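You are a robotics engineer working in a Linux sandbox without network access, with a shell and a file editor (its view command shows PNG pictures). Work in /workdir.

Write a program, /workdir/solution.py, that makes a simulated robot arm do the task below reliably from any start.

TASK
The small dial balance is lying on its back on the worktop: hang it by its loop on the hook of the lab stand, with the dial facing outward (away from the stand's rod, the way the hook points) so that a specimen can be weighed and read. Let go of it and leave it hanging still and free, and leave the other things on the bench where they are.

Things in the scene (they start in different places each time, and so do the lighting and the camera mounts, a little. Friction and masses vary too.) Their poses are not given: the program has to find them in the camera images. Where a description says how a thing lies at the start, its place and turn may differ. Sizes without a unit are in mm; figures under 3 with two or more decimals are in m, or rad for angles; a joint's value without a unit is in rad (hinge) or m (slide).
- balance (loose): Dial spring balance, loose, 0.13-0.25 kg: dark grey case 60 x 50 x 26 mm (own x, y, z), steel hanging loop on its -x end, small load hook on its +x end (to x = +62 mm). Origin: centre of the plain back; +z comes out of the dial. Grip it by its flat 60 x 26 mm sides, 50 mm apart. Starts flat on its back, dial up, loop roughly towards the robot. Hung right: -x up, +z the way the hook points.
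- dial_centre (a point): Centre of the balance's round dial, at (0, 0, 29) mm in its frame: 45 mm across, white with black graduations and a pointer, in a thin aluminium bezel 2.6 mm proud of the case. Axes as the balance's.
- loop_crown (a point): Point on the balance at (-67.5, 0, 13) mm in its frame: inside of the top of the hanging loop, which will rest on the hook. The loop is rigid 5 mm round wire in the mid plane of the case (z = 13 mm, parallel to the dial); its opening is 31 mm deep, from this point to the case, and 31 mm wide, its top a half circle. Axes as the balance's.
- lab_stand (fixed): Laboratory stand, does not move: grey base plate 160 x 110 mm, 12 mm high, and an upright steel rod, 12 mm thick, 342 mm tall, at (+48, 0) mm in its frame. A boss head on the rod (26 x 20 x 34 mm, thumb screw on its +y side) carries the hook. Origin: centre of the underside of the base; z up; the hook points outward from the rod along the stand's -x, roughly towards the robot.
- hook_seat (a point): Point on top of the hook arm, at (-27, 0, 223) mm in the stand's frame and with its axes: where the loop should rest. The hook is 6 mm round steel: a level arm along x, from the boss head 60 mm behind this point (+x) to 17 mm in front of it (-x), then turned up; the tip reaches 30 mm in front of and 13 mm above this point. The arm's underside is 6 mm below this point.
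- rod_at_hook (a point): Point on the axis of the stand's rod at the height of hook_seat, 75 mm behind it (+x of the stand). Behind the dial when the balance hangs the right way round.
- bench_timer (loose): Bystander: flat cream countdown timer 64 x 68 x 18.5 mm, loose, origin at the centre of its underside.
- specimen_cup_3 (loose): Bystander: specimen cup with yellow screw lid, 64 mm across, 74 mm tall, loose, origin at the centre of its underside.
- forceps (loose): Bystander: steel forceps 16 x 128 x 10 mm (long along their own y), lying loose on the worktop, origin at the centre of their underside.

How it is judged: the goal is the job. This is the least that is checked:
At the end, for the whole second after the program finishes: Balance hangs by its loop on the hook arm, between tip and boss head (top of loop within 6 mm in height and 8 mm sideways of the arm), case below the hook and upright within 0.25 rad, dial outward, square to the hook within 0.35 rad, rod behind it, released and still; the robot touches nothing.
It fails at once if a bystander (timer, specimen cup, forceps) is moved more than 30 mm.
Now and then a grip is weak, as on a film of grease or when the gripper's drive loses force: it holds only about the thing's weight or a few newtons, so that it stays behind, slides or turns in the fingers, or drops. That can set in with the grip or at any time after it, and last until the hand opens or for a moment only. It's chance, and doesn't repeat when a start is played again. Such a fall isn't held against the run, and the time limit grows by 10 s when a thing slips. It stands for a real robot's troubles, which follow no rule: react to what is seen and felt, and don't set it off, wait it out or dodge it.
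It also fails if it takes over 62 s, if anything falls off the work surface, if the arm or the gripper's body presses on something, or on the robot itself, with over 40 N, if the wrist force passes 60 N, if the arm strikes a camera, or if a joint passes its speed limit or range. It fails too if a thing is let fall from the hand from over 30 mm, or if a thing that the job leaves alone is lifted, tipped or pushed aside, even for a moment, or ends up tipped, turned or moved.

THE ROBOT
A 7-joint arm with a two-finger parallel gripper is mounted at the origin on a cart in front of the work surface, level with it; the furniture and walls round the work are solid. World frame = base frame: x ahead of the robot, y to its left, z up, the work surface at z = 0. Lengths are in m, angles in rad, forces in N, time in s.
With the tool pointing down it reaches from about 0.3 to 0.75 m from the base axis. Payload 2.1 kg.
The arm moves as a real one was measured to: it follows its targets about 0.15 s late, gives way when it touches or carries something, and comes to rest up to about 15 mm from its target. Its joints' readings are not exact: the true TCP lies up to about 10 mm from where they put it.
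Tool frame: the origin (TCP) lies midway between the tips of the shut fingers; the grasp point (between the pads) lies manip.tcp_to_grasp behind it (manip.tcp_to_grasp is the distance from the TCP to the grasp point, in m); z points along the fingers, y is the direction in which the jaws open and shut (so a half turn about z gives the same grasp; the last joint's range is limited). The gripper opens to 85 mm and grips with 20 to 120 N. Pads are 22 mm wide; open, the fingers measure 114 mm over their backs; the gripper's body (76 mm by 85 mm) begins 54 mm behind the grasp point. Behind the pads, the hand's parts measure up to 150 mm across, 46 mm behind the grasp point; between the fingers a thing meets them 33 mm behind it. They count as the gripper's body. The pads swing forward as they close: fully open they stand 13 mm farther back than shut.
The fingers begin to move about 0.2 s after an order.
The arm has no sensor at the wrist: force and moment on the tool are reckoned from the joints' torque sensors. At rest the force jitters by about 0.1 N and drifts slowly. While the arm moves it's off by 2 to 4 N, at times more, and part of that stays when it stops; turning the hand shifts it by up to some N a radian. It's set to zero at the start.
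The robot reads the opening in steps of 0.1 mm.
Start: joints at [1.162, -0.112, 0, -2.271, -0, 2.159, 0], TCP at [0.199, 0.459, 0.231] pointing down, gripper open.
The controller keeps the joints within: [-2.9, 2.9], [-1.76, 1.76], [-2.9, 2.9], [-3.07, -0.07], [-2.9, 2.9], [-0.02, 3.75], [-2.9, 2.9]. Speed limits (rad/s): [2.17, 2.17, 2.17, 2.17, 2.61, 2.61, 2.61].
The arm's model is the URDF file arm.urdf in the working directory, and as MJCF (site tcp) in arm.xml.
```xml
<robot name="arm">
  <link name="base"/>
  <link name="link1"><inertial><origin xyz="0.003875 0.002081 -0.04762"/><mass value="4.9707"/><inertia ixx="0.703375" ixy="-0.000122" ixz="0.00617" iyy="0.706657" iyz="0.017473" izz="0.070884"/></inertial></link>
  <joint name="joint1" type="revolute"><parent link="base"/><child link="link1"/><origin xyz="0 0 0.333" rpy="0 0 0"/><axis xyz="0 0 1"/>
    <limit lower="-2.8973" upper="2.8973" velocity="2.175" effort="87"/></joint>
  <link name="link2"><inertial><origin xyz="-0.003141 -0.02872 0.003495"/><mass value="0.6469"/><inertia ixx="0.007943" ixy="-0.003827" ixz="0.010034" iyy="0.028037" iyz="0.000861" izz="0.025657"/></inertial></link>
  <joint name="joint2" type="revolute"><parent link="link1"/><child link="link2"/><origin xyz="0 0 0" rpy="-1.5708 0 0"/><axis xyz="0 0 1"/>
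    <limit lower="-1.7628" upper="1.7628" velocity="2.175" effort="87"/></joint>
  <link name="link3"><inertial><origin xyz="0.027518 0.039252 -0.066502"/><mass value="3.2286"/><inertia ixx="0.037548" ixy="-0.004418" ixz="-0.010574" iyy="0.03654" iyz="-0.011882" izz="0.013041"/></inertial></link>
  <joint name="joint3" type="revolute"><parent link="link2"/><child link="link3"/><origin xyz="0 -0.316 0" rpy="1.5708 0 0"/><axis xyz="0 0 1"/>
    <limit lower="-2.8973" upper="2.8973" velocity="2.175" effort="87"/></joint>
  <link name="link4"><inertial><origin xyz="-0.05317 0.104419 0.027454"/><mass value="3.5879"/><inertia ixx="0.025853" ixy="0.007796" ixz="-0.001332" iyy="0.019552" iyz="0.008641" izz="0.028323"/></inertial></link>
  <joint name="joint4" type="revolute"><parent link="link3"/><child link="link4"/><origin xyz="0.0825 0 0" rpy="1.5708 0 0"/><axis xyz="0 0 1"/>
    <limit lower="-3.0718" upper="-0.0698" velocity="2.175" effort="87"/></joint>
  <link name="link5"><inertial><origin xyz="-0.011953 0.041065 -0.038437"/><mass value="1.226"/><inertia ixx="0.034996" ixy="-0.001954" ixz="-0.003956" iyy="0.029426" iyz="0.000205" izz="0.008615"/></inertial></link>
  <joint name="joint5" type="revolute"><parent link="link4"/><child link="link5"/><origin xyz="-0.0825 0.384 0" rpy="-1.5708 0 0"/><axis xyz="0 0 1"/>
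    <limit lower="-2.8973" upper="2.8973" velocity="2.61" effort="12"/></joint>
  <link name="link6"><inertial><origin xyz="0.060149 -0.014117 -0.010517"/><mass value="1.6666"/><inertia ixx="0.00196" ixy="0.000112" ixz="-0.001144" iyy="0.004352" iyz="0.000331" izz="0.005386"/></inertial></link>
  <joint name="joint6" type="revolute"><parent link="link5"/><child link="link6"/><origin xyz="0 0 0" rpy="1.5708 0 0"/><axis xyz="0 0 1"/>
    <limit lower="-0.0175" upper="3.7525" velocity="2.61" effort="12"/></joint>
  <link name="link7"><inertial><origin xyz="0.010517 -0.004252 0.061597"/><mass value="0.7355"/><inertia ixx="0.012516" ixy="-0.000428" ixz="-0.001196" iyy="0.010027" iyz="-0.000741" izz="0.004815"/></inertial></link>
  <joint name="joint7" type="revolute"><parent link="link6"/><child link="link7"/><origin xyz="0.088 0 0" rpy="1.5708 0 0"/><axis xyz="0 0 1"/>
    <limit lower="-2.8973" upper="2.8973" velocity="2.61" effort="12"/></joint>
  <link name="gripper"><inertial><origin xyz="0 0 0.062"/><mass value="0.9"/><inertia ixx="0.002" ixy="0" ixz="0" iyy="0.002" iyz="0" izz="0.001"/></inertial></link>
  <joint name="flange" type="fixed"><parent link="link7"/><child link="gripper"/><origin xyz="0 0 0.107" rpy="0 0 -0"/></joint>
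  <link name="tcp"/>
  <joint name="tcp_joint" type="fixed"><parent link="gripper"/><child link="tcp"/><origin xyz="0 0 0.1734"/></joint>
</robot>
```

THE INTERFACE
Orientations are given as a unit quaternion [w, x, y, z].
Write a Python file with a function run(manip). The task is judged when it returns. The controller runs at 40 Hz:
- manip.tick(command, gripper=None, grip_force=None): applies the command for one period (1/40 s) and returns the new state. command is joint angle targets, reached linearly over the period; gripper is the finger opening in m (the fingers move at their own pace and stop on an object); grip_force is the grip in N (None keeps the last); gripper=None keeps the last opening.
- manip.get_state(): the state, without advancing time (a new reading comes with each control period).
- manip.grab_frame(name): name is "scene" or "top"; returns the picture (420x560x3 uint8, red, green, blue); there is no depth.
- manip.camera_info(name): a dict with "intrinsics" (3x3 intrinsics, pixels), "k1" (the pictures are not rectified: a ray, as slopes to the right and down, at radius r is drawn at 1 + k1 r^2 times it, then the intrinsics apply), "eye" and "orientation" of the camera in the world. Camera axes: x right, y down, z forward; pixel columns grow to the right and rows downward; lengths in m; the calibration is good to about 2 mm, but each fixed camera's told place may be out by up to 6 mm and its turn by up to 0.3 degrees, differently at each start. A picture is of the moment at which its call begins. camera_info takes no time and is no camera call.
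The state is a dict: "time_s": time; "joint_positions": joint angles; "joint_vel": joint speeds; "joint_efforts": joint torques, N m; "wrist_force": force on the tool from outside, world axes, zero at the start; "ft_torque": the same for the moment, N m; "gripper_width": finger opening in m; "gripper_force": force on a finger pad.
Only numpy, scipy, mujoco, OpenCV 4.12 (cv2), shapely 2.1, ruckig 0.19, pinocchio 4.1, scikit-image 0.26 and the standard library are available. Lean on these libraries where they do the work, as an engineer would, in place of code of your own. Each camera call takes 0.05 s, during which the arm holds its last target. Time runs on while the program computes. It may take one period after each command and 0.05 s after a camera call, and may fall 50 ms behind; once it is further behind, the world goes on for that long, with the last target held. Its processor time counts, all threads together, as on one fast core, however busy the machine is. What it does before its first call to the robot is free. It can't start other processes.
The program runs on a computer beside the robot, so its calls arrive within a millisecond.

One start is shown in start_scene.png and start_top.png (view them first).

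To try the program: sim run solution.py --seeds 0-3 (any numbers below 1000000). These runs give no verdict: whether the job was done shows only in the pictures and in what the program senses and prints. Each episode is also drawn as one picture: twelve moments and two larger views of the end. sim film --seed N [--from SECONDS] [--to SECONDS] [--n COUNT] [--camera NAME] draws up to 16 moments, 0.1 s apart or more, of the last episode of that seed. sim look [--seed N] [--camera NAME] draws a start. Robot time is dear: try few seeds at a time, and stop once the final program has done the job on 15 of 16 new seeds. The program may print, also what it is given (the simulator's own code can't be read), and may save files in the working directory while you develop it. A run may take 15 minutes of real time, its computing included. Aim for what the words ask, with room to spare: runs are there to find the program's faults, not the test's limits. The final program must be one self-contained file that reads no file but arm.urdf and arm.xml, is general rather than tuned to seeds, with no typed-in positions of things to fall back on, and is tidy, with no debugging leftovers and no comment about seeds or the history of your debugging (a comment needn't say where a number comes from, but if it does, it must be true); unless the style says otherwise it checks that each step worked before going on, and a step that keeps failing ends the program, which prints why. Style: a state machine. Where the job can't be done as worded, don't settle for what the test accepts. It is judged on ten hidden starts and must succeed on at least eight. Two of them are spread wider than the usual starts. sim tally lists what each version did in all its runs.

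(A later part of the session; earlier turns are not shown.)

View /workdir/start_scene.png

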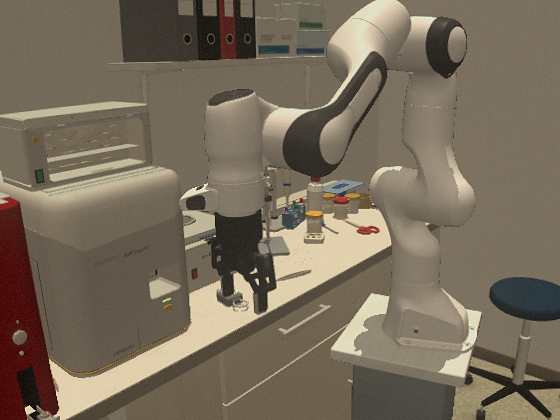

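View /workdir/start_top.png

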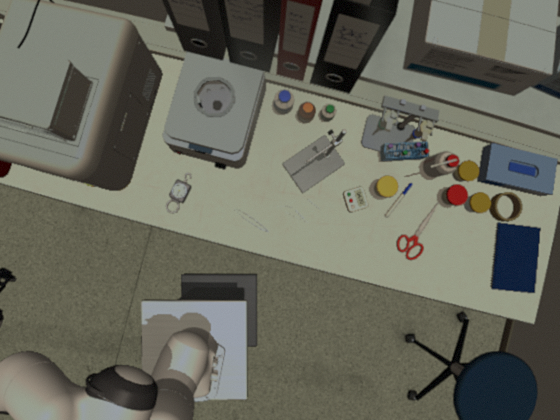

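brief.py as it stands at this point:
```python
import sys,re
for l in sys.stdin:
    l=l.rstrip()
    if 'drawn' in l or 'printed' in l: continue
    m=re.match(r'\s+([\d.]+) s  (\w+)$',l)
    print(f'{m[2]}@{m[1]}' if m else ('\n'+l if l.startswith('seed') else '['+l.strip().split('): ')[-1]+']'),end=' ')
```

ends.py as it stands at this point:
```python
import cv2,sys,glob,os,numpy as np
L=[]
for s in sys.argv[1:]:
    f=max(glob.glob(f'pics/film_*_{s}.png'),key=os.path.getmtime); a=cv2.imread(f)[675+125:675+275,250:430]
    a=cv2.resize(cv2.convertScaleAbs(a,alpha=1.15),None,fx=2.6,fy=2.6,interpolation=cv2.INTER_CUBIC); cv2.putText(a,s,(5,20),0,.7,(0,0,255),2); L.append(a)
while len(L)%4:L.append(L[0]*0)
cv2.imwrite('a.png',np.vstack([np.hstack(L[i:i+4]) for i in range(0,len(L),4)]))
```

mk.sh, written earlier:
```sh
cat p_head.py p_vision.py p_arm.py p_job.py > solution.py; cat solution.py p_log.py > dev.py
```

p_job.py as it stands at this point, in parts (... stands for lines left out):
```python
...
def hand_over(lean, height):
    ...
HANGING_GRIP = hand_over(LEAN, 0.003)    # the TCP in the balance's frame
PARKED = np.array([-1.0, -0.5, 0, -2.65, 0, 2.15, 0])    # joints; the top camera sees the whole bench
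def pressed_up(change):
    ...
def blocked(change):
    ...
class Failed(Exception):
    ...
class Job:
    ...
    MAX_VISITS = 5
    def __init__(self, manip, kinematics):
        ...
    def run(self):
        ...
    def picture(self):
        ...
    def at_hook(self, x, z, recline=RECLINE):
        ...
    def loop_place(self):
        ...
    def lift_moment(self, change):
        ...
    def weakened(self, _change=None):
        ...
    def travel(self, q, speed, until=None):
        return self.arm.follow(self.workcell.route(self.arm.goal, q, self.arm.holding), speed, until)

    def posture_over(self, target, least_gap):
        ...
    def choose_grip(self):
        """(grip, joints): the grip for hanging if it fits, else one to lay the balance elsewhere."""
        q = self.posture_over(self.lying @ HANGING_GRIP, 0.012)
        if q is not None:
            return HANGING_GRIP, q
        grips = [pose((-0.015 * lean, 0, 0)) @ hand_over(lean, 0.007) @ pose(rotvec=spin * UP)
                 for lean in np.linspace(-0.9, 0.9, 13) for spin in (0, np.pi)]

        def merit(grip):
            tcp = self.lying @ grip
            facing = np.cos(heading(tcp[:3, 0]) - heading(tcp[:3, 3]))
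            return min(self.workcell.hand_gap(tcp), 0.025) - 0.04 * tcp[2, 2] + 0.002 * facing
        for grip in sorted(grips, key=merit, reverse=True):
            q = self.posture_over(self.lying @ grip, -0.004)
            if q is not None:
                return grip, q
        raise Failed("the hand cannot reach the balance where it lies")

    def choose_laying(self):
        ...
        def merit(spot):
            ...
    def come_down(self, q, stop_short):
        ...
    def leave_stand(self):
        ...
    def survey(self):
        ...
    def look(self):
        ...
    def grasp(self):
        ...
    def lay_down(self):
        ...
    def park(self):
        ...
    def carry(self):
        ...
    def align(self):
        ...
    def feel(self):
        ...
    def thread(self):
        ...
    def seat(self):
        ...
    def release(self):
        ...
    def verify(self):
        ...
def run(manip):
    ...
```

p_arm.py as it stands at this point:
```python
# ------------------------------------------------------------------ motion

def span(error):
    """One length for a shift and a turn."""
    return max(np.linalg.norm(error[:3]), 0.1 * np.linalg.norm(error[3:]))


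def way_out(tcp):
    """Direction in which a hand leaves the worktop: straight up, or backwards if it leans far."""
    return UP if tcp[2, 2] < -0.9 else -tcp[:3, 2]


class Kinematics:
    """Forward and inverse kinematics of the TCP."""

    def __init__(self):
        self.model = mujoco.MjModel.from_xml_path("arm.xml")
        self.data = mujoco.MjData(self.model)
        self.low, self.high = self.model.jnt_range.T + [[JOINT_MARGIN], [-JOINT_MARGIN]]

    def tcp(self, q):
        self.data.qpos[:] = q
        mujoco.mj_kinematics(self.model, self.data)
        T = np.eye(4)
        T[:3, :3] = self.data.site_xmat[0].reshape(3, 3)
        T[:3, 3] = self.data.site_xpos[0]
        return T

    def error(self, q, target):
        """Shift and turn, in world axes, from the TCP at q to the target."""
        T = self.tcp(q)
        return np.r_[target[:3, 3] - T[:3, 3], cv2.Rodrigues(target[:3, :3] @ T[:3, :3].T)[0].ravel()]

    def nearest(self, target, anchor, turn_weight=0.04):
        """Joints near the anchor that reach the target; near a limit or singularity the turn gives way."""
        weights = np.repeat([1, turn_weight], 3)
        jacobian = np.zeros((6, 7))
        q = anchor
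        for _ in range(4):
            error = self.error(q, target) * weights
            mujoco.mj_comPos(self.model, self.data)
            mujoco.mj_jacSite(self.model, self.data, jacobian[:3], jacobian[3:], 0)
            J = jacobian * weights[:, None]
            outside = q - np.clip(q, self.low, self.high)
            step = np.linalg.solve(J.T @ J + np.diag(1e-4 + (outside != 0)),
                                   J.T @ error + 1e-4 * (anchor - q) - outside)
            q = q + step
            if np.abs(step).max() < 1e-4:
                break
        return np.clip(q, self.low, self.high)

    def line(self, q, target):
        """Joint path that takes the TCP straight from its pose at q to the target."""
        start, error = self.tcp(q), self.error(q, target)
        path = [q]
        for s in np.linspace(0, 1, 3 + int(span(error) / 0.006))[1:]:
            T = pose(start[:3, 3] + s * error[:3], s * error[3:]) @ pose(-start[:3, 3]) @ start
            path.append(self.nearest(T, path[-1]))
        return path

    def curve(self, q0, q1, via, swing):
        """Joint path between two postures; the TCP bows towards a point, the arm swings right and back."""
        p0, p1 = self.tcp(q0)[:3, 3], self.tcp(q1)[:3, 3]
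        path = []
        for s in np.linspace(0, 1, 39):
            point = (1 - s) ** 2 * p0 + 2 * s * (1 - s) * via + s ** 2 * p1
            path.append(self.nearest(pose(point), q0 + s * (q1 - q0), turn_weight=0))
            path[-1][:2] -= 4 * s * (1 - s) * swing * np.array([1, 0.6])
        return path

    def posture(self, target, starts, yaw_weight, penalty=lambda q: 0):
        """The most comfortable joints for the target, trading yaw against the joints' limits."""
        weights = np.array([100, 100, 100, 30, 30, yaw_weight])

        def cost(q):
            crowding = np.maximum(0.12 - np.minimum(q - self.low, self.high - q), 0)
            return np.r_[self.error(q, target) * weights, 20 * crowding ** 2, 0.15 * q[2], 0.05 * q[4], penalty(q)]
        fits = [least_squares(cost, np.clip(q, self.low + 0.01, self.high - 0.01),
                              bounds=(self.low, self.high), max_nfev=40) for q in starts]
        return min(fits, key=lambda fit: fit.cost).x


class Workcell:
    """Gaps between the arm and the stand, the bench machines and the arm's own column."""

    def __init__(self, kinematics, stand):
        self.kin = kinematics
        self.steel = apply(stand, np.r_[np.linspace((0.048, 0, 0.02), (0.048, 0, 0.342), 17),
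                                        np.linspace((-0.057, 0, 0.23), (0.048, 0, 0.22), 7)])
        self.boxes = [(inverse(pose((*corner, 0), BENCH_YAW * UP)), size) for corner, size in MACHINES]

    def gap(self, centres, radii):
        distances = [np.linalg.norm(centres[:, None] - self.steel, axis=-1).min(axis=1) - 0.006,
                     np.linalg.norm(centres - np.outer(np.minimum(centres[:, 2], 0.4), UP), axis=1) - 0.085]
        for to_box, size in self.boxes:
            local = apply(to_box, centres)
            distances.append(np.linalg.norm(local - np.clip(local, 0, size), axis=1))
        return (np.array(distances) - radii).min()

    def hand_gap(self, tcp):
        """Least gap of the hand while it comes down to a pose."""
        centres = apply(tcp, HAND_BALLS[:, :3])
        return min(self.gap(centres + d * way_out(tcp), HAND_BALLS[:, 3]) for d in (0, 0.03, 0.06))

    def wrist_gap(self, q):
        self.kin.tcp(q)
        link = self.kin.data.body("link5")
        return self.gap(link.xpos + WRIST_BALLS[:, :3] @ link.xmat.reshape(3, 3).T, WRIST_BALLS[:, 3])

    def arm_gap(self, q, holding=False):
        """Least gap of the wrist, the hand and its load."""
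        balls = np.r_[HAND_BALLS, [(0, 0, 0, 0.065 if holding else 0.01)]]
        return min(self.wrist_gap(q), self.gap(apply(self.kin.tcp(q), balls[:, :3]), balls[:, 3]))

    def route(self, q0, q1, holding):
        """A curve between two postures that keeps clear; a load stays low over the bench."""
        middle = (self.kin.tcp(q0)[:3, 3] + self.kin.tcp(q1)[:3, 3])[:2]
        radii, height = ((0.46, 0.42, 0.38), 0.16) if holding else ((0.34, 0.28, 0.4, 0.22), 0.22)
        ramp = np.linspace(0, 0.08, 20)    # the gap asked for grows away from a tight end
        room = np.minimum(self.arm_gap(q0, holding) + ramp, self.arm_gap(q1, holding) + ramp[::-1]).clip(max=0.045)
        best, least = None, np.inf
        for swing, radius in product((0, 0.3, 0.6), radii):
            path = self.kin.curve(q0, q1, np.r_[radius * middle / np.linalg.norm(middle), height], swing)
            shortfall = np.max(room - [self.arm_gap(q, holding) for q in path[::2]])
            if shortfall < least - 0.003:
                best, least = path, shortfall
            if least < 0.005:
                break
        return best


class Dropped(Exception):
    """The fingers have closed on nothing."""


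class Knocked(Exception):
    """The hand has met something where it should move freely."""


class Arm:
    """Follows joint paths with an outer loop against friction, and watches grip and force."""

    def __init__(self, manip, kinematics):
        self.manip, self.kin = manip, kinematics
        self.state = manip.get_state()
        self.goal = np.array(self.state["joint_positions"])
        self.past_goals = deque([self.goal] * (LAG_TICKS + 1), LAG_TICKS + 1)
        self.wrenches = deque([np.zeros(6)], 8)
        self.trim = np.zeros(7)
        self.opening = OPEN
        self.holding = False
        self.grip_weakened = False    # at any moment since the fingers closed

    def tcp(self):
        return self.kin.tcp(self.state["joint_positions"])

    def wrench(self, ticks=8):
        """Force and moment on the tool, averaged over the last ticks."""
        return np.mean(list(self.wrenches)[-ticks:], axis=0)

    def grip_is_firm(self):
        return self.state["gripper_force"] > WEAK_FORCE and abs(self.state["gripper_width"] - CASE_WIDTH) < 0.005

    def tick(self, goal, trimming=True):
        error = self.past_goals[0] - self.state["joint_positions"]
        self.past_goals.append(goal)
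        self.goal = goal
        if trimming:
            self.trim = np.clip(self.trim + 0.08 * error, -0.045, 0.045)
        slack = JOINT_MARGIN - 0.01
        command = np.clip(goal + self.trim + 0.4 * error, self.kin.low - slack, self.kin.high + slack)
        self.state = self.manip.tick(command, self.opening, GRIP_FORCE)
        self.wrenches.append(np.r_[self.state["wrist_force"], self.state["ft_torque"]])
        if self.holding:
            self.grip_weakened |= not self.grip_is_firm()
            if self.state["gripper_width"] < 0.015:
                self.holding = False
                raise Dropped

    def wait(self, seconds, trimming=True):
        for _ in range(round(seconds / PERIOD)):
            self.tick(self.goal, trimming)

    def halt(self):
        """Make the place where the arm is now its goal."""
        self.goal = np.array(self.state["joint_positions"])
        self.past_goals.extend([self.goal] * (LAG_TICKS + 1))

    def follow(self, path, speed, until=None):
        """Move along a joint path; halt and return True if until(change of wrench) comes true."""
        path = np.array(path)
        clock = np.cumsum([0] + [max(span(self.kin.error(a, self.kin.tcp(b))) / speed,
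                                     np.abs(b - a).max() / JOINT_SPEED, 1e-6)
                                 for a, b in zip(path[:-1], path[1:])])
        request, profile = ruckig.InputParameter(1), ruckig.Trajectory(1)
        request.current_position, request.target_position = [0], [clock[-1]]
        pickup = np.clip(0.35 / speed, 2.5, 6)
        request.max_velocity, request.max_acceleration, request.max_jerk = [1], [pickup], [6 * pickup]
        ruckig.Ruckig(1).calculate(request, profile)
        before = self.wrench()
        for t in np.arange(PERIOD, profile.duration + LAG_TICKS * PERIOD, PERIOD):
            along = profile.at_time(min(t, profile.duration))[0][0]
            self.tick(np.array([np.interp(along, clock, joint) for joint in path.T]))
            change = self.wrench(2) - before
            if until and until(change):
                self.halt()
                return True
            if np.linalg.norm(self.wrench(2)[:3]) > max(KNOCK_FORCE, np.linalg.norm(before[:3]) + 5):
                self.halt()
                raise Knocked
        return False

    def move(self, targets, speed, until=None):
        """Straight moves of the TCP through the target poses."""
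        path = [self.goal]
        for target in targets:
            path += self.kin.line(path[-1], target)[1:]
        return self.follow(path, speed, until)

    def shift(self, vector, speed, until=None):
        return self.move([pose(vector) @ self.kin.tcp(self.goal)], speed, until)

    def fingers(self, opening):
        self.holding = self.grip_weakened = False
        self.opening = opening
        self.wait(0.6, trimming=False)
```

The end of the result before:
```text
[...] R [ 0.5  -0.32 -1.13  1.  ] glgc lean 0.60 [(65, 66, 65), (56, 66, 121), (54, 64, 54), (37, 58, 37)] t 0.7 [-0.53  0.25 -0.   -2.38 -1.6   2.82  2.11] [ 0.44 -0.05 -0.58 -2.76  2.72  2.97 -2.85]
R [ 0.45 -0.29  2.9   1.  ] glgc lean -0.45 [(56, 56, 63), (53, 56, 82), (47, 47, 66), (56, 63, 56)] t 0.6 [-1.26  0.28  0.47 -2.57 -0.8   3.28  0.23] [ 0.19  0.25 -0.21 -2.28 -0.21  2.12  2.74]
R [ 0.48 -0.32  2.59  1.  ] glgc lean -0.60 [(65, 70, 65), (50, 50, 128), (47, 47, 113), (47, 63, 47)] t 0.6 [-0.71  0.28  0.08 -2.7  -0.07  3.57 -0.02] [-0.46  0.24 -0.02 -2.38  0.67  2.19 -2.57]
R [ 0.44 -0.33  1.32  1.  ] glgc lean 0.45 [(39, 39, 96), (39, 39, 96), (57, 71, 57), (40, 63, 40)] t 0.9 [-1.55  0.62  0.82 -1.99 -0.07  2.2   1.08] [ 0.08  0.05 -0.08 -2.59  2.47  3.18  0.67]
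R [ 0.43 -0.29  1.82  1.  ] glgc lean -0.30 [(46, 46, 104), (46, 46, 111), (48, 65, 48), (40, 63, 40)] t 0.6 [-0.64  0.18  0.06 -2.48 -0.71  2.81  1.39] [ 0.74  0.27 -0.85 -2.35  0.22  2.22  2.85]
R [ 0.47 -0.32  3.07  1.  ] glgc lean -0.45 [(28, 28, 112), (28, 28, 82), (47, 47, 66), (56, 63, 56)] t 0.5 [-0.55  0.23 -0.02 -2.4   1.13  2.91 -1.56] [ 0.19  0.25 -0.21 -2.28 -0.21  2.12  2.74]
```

```bash
cd /workdir && python3 - <<'E'
def sub(f,a,b):
    s=open(f).read(); assert s.count(a)==1,(f,a); open(f,'w').write(s.replace(a,b))
sub('p_job.py','np.linspace(-0.9, 0.9, 13)','np.linspace(-0.6, 0.6, 9)')
sub('p_job.py','min(self.workcell.hand_gap(tcp), 0.025) - 0.04','min(self.workcell.hand_gap(tcp), 0.02) - 0.04')
sub('p_arm.py','''that keeps clear; a load stays low over the bench."""''','''that keeps clear, or None; a load stays low over the bench."""''')
sub('p_arm.py','best, least = None, np.inf','best, least = None, 0.07')
sub('p_job.py','''        return self.arm.follow(self.workcell.route(self.arm.goal, q, self.arm.holding), speed, until)
''','''        path = self.workcell.route(self.arm.goal, q, self.arm.holding)
        if path is None:
            raise Failed("there is no clear way for the arm")
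        return self.arm.follow(path, speed, until)
''')
E
sh mk.sh; python3 t16.py FB | cut -c1-230; python3 t16.py R | grep -E '^R' | grep -E ' 0\.  \] glgc lean -?0.(6|45)' | cut -c1-230; python3 t15.py | head -6; python3 t7.py 2>&1 | tail -12
```

```text
start Counter({'ok': 99, 'R': 35, 'F': 5, 'B': 1})
F [0.54 0.   1.   0.  ] ['g'] the hand cannot reach the balance where it lies 0.0
B [0.49 0.13 0.   0.  ] glgc lean 0.60 [(11, 30, 11), (30, 30, 72), (68, 89, 68), (48, 63, 48)] t 0.8 [ 0.16  0.13  0.06 -2.55 -2.38  2.96  2.57] [ 0.31  0.02 -0.41 -2.68  2.74  2.97 -2.82]
F [ 0.52  0.13 -0.25  0.  ] ['g'] the hand cannot reach the balance where it lies 0.0
F [ 0.54  0.13 -0.55  0.  ] ['g'] the hand cannot reach the balance where it lies 0.0
F [ 0.54  0.13 -0.25  0.  ] ['g'] the hand cannot reach the balance where it lies 0.0
F [0.54 0.13 0.   0.  ] ['g'] the hand cannot reach the balance where it lies 0.0
drop Counter({'R': 45, 'ok': 32, 'B': 3})
B [ 0.51 -0.3  -3.12  1.  ] gc lean 0.35 [(-8, 16, 72), (16, 16, 59)] t 0.5 [-0.12  0.6  -0.4  -1.73  0.06  1.98  2.6 ] [-1.02 -0.1   0.44 -2.57 -2.73  2.87 -0.26]
B [ 0.5  -0.31  0.94  1.  ] glgc lean -0.30 [(7, 18, 94), (18, 18, 94), (66, 66, 75), (51, 63, 51)] t 0.8 [-0.38  0.41 -0.08 -2.01 -0.37  2.33 -1.13] [-0.19  0.17  0.   -2.38  0.12  2.26  0.24]
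B [ 0.51 -0.27  2.87  1.  ] gc lean 0.35 [(-10, 26, 72), (24, 24, 72)] t 0.4 [ 0.01  0.67 -0.56 -1.71  0.28  1.93  2.76] [-1.02 -0.1   0.44 -2.57 -2.73  2.87 -0.26]
R [0.52 0.   1.   0.  ] glgc lean 0.45 [(14, 14, 114), (14, 14, 61), (21, 40, 21), (40, 63, 40)] t 0.9 [-0.06  0.18 -0.03 -2.45  0.99  2.65 -1.97] [-0.54  0.02  0.29 -2.98 -0.28  3.46  0.03]
R [ 0.54  0.   -0.9   0.  ] glgc lean 0.45 [(16, 16, 104), (16, 16, 54), (21, 40, 21), (40, 63, 40)] t 0.8 [ 0.07  0.22 -0.01 -2.4  -1.01  2.71  1.87] [-0.54  0.02  0.29 -2.98 -0.28  3.46  0.03]
R [0.54 0.   0.55 0.  ] glgc lean 0.45 [(10, 10, 104), (10, 10, 61), (21, 40, 21), (40, 63, 40)] t 0.8 [ 0.05  0.21 -0.01 -2.45  1.27  2.91 -1.72] [-0.54  0.02  0.29 -2.98 -0.28  3.46  0.03]
R [0.54 0.06 1.   0.  ] glgc lean 0.45 [(4, 4, 79), (4, 4, 61), (21, 40, 21), (40, 63, 40)] t 0.9 [ 0.09  0.23 -0.04 -2.39  1.02  2.7  -1.87] [-0.54  0.02  0.29 -2.98 -0.28  3.46  0.03]
R [0.54 0.1  1.   0.  ] glgc lean 0.45 [(14, 14, 52), (14, 14, 52), (21, 40, 21), (40, 63, 40)] t 1.0 [-0.63  0.31  0.76 -2.44  0.64  2.9  -1.54] [-0.54  0.02  0.29 -2.98 -0.28  3.46  0.03]
R [0.52 0.12 0.   0.  ] glgc lean 0.45 [(15, 15, 99), (15, 15, 59), (21, 40, 21), (40, 63, 40)] t 0.8 [ 0.65  0.22 -0.28 -2.64  0.54  3.32 -0.16] [-0.54  0.02  0.29 -2.98 -0.28  3.46  0.03]
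R [0.54 0.12 0.   0.  ] glgc lean 0.45 [(9, 9, 74), (9, 9, 74), (25, 65, 25), (51, 63, 51)] t 0.8 [ 0.66  0.26 -0.31 -2.57  0.51  3.28 -0.15] [-0.33  0.07  0.08 -2.89 -0.32  3.42  0.08]
R [ 0.47  0.13 -0.55  0.  ] glgc lean -0.45 [(12, 12, 46), (12, 12, 43), (48, 48, 65), (43, 63, 43)] t 1.0 [-0.86  0.69  1.05 -2.08 -0.33  2.07  0.95] [-0.31  0.21  0.01 -2.34  0.37  2.17  0.48]
R [ 0.47  0.13 -0.25  0.  ] glgc lean 0.60 [(31, 31, 68), (31, 31, 71), (54, 64, 54), (37, 58, 37)] t 0.8 [ 1.31  0.33 -0.57 -2.8   0.9   3.57  0.14] [ 0.44 -0.05 -0.58 -2.76  2.72  2.97 -2.85]
R [0.52 0.13 0.   0.  ] glgc lean 0.45 [(1, 1, 97), (1, 1, 83), (38, 70, 38), (49, 63, 49)] t 0.8 [ 0.74  0.23 -0.31 -2.62  0.62  3.31 -0.19] [-0.18  0.06  0.06 -2.91 -0.15  3.42  0.03]
R [0.52 0.13 0.25 0.  ] glgc lean 0.60 [(32, 32, 61), (32, 32, 61), (69, 100, 69), (47, 63, 47)] t 0.6 [ 1.01  0.25 -0.64 -2.45  2.65  3.03 -2.46] [ 0.74  0.03 -0.77 -2.68  2.83  2.99 -2.85]
R [0.54 0.13 0.25 0.  ] glgc lean 0.45 [(4, 4, 101), (4, 4, 77), (38, 70, 38), (49, 63, 49)] t 0.8 [ 0.2   0.24  0.04 -2.59  0.01  3.28 -0.03] [-0.18  0.06  0.06 -2.91 -0.15  3.42  0.03]
208 the hand cannot reach the balance where it lies
Counter({(False, 0, np.float64(0.4)): 80, (False, 0, np.float64(0.34)): 71, (True, 0, np.float64(0.42)): 53, (True, 0, np.float64(0.46)): 25, (False, 0, np.float64(0.28)): 22, (True, 0, np.float64(0.38)): 15, (False, 0, np.float64(0.22)): 10, (False, 0.3, np.float64(0.34)): 3}) [0.39881532 1.14254989] [ 0.04132643  0.05084452  0.02704734 -0.0140055 ]
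[[ 0.041  0.051  0.027 -0.014]
 [ 0.066  0.078  0.041 -0.005]
 [ 0.085  0.103  0.047  0.014]
 [ 0.1    0.119  0.055  0.025]]
Traceback (most recent call last):
  File "/workdir/t7.py", line 7, in <module>
    print(f,'bal %.2f next %.2f'%(match_lying(cam,g)[1],match_lying(cam,e)[1]),'stand share %.2f'%fit_plate(cam,g,[*S[:2,3],heading(S[:3,0])])[1],'without:',find_stand(cam,g2) is not None)
                                                                                                  ~~~~~~~~~^^^^^^^^^^^^^^^^^^^^^^^^^^^^^^^^^^^
  File "/workdir/solution.py", line 237, in fit_plate
    edge, out = apply(T, points), normals @ T[:3, :3].T
                ~~~~~^^^^^^^^^^^
  File "/workdir/solution.py", line 91, in apply
    return np.asarray(points, float) @ T[:3, :3].T + T[:3, 3]
                                       ~^^^^^^^^
TypeError: list indices must be integers or slices, not tuple
```

```bash
cd /workdir && sim run solution.py --seeds 221,240 | python3 brief.py; python3 ends.py 221 240 222 0; awk 'length>120' solution.py; python3 -m pyflakes solution.py 2>&1 | head
```

View /workdir/a.png

```text

seed 221: ran (43.93 s, 1.6 s of it while the program computed) [{'wrist_N': 21.08, 'joint_speed': 0.72}] survey@0.0 grasp@0.0 lay_down@7.5 grasp@16.3 carry@24.7 align@26.7 feel@27.1 thread@33.1 seat@35.7 release@38.9 verify@41.1 [the balance hangs still on the hook] 
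seed 240: ran (29.19 s, 1.17 s of it while the program computed) [{'wrist_N': 13.75, 'joint_speed': 0.62}] survey@0.0 grasp@0.0 carry@9.3 align@12.1 feel@12.4 thread@18.4 seat@21.1 release@24.2 verify@26.4 [the balance hangs still on the hook] [2 run]
```

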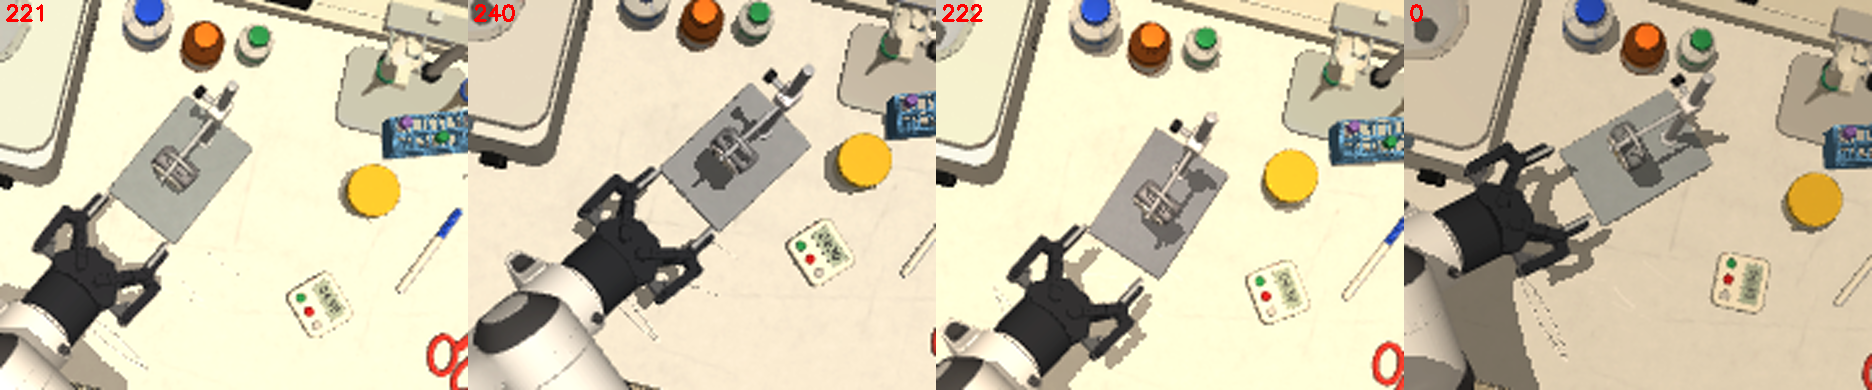

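```bash
cd /workdir && sim run solution.py --seeds 300-307 | python3 brief.py; python3 ends.py $(seq 300 307); sim tally | tail -4
```

View /workdir/a.png

```text

seed 300: ran (28.2 s, 1.12 s of it while the program computed) [{'wrist_N': 12.59, 'joint_speed': 0.62}] survey@0.0 grasp@0.0 carry@9.2 align@11.3 feel@11.6 thread@17.4 seat@20.0 release@23.2 verify@25.4 [the balance hangs still on the hook] 
seed 301: ran (50.56 s, 2.13 s of it while the program computed) [{'wrist_N': 13.78, 'joint_speed': 0.67}] survey@0.0 grasp@0.0 [the grip has gone weak] park@8.1 look@11.8 grasp@11.8 [the grip has gone weak] park@19.5 look@23.1 grasp@23.1 carry@31.5 align@33.5 feel@33.9 thread@39.7 seat@42.4 release@45.5 verify@47.7 [the balance hangs still on the hook] 
seed 302: ran (27.79 s, 1.04 s of it while the program computed) [{'wrist_N': 12.22, 'joint_speed': 0.62}] survey@0.0 grasp@0.0 carry@9.4 align@11.5 feel@11.8 thread@17.0 seat@19.6 release@22.8 verify@25.0 [the balance hangs still on the hook] 
seed 303: ran (28.57 s, 1.22 s of it while the program computed) [{'wrist_N': 13.35, 'joint_speed': 0.63}] survey@0.0 grasp@0.0 carry@9.4 align@12.3 feel@12.6 thread@17.9 seat@20.6 release@23.5 verify@25.7 [the balance hangs still on the hook] 
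seed 304: ran (41.52 s, 1.39 s of it while the program computed) [{'wrist_N': 11.83, 'joint_speed': 0.64}] survey@0.0 grasp@0.0 lay_down@7.0 grasp@14.1 carry@22.4 align@24.5 feel@24.9 thread@30.8 seat@33.4 release@36.5 verify@38.7 [the balance hangs still on the hook] 
seed 305: ran (27.96 s, 1.16 s of it while the program computed) [{'wrist_N': 11.49, 'joint_speed': 0.63}] survey@0.0 grasp@0.0 carry@9.0 align@11.1 feel@11.5 thread@17.2 seat@19.8 release@22.9 verify@25.1 [the balance hangs still on the hook] 
seed 306: ran (28.36 s, 1.41 s of it while the program computed) [{'wrist_N': 12.61, 'joint_speed': 0.64}] survey@0.0 grasp@0.0 carry@9.5 align@11.5 feel@11.9 thread@17.6 seat@20.3 release@23.3 verify@25.5 [the balance hangs still on the hook] 
seed 307: ran (29.37 s, 1.44 s of it while the program computed) [{'wrist_N': 13.37, 'joint_speed': 0.62}] survey@0.0 grasp@0.0 carry@9.8 align@12.8 feel@13.2 thread@18.5 seat@21.2 release@24.3 verify@26.5 [the balance hangs still on the hook] [8 run] version 15, solution.py: 4 runs, on seeds 0,106,208,222; peak wrist force 15 N, highest fall 0 mm, largest shift of a thing to be left alone 0 mm
version 16, pr2.py: 1 runs, on seeds 222; peak wrist force 0 N, highest fall 0 mm, largest shift of a thing to be left alone 0 mm
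version 17, solution.py: 3 runs, on seeds 0,221-222; peak wrist force 17 N, highest fall 0 mm, largest shift of a thing to be left alone 0 mm
version 18, solution.py as it stands: 10 runs, on seeds 221,240,300-307; peak wrist force 21 N, highest fall 0 mm, largest shift of a thing to be left alone 0 mm
```

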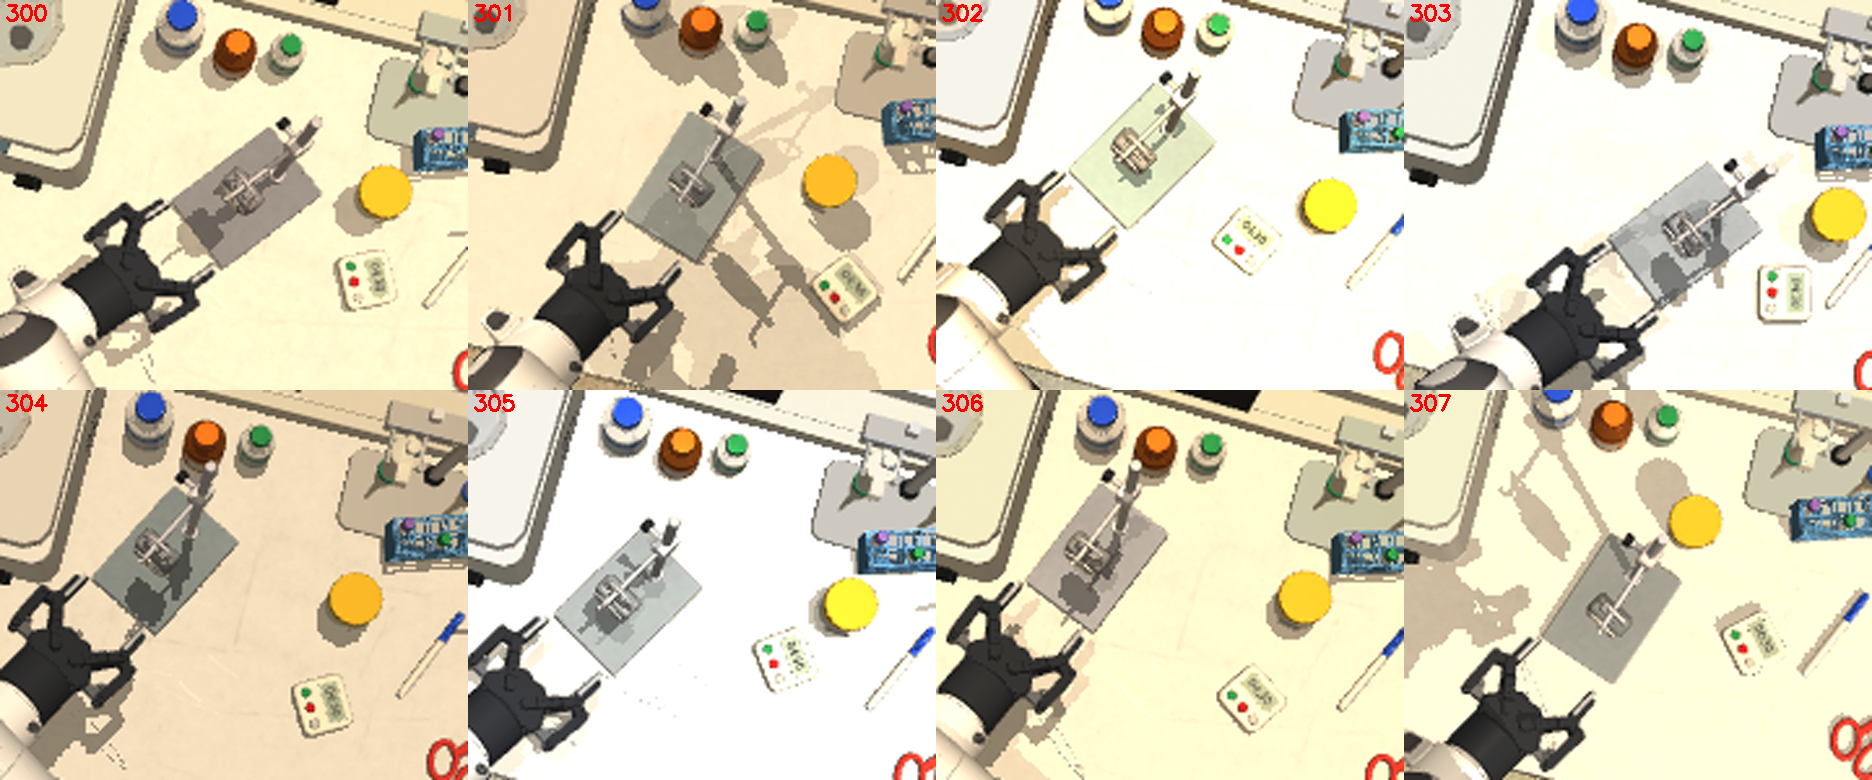

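```bash
cd /workdir && sim run solution.py --seeds 308-315 | python3 brief.py; python3 ends.py $(seq 308 315); sim tally | tail -1; ls -t pics | head -2
```

View /workdir/a.png

```text

seed 308: ran (28.93 s, 1.11 s of it while the program computed) [{'wrist_N': 13.67, 'joint_speed': 0.62}] survey@0.0 grasp@0.0 carry@9.3 align@12.0 feel@12.4 thread@18.1 seat@20.7 release@23.7 verify@25.9 [the balance hangs still on the hook] 
seed 309: ran (27.89 s, 1.29 s of it while the program computed) [{'wrist_N': 11.51, 'joint_speed': 0.62}] survey@0.0 grasp@0.0 carry@9.2 align@11.6 feel@11.9 thread@17.1 seat@19.7 release@22.9 verify@25.1 [the balance hangs still on the hook] 
seed 310: ran (28.82 s, 1.04 s of it while the program computed) [{'wrist_N': 14.09, 'joint_speed': 0.63}] survey@0.0 grasp@0.0 carry@8.9 align@11.9 feel@12.3 thread@17.8 seat@20.5 release@23.8 verify@26.0 [the balance hangs still on the hook] 
seed 311: ran (30.0 s, 1.0 s of it while the program computed) [{'wrist_N': 12.47, 'joint_speed': 0.64}] survey@0.0 grasp@0.0 carry@8.9 align@10.9 feel@11.2 thread@16.6 seat@19.3 [the loop rests high, perhaps on the hook's tip] release@24.7 verify@27.2 [the balance hangs still on the hook] 
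seed 312: ran (39.48 s, 1.75 s of it while the program computed) [{'wrist_N': 11.83, 'joint_speed': 0.67}] survey@0.0 grasp@0.0 [the grip has gone weak] park@9.4 look@12.7 grasp@12.7 carry@20.4 align@22.4 feel@22.8 thread@28.7 seat@31.3 release@34.4 verify@36.6 [the balance hangs still on the hook] 
seed 313: ran (28.11 s, 1.28 s of it while the program computed) [{'wrist_N': 15.53, 'joint_speed': 0.62}] survey@0.0 grasp@0.0 carry@9.2 align@11.4 feel@11.7 thread@17.2 seat@19.8 release@23.1 verify@25.3 [the balance hangs still on the hook] 
seed 314: ran (27.88 s, 1.13 s of it while the program computed) [{'wrist_N': 15.5, 'joint_speed': 0.7}] survey@0.0 grasp@0.0 carry@9.3 align@11.1 feel@11.5 thread@17.2 seat@19.8 release@22.9 verify@25.1 [the balance hangs still on the hook] 
seed 315: ran (28.37 s, 1.27 s of it while the program computed) [{'wrist_N': 13.87, 'joint_speed': 0.62}] survey@0.0 grasp@0.0 carry@9.2 align@11.5 feel@11.8 thread@17.7 seat@20.3 release@23.3 verify@25.5 [the balance hangs still on the hook] [8 run] version 18, solution.py as it stands: 18 runs, on seeds 221,240,300-315; peak wrist force 21 N, highest fall 3 mm, largest shift of a thing to be left alone 0 mm
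film_85_315.png
film_85_314.png
```

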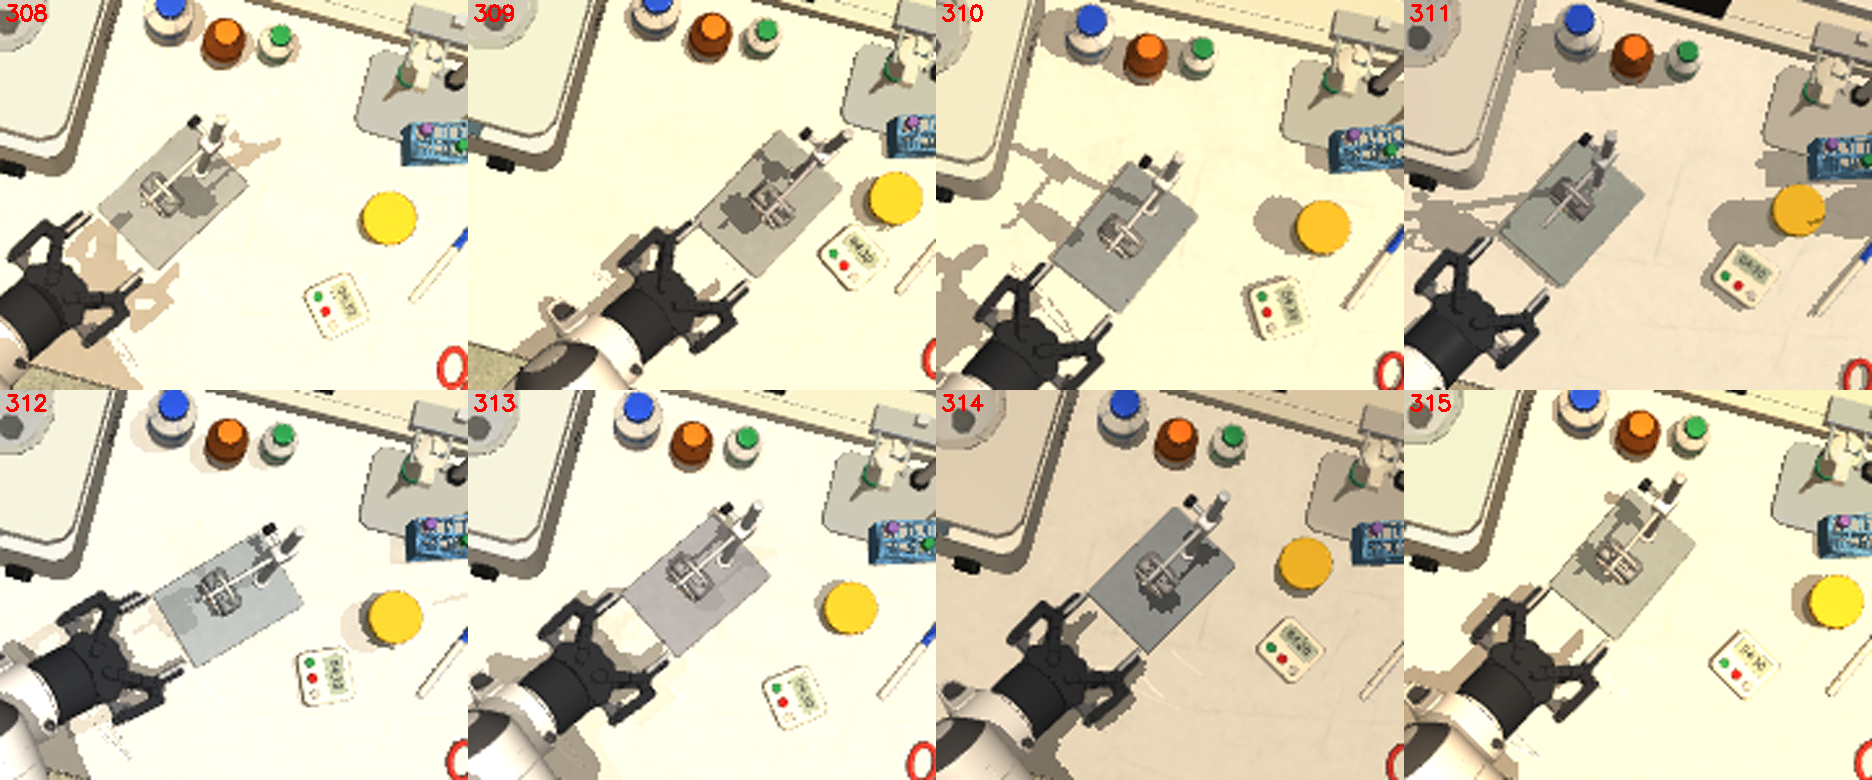

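```bash
cd /workdir && cp pics/$(ls -t pics | grep 'film.*_311' | head -1) b.png; cat p_head.py p_vision.py p_arm.py p_job.py | cmp - solution.py; grep -n -i 'seed\|debug\|DBG\|pickle' solution.py; wc -l solution.py; python3 - <<'E'
import ast,re
s=open('solution.py').read(); t=ast.parse(s)
names=[n.name for n in ast.walk(t) if isinstance(n,(ast.FunctionDef,ast.ClassDef))]+[x.id for n in t.body if isinstance(n,ast.Assign) for x in n.targets if isinstance(x,ast.Name)]
print([n for n in names if len(re.findall(r'\b'+n+r'\b',s))<2])
E
```

View /workdir/b.png

```text
1030 solution.py
[]
```

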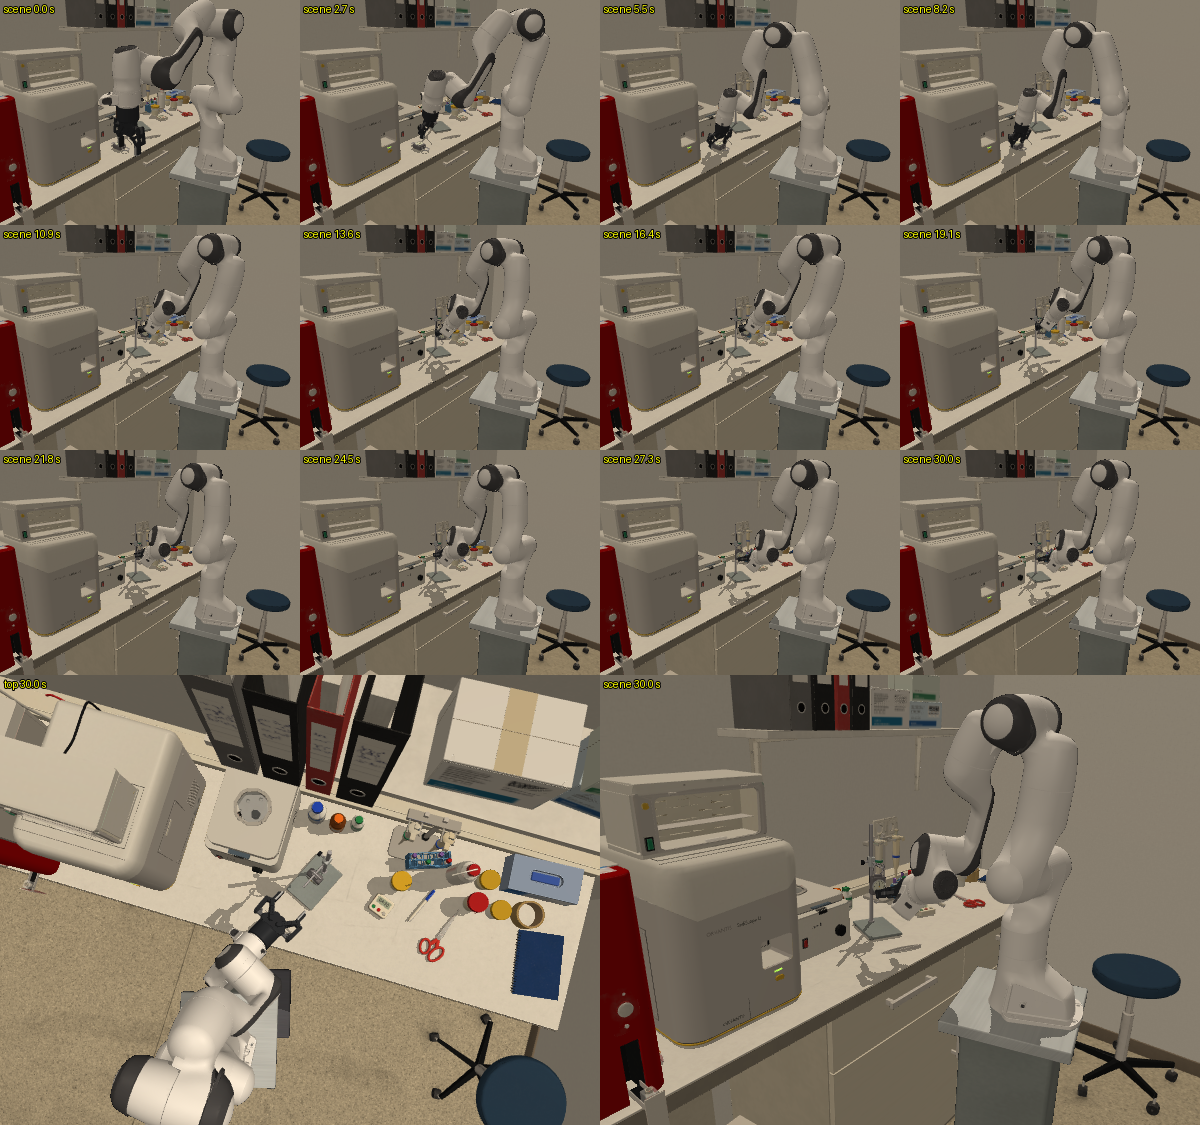

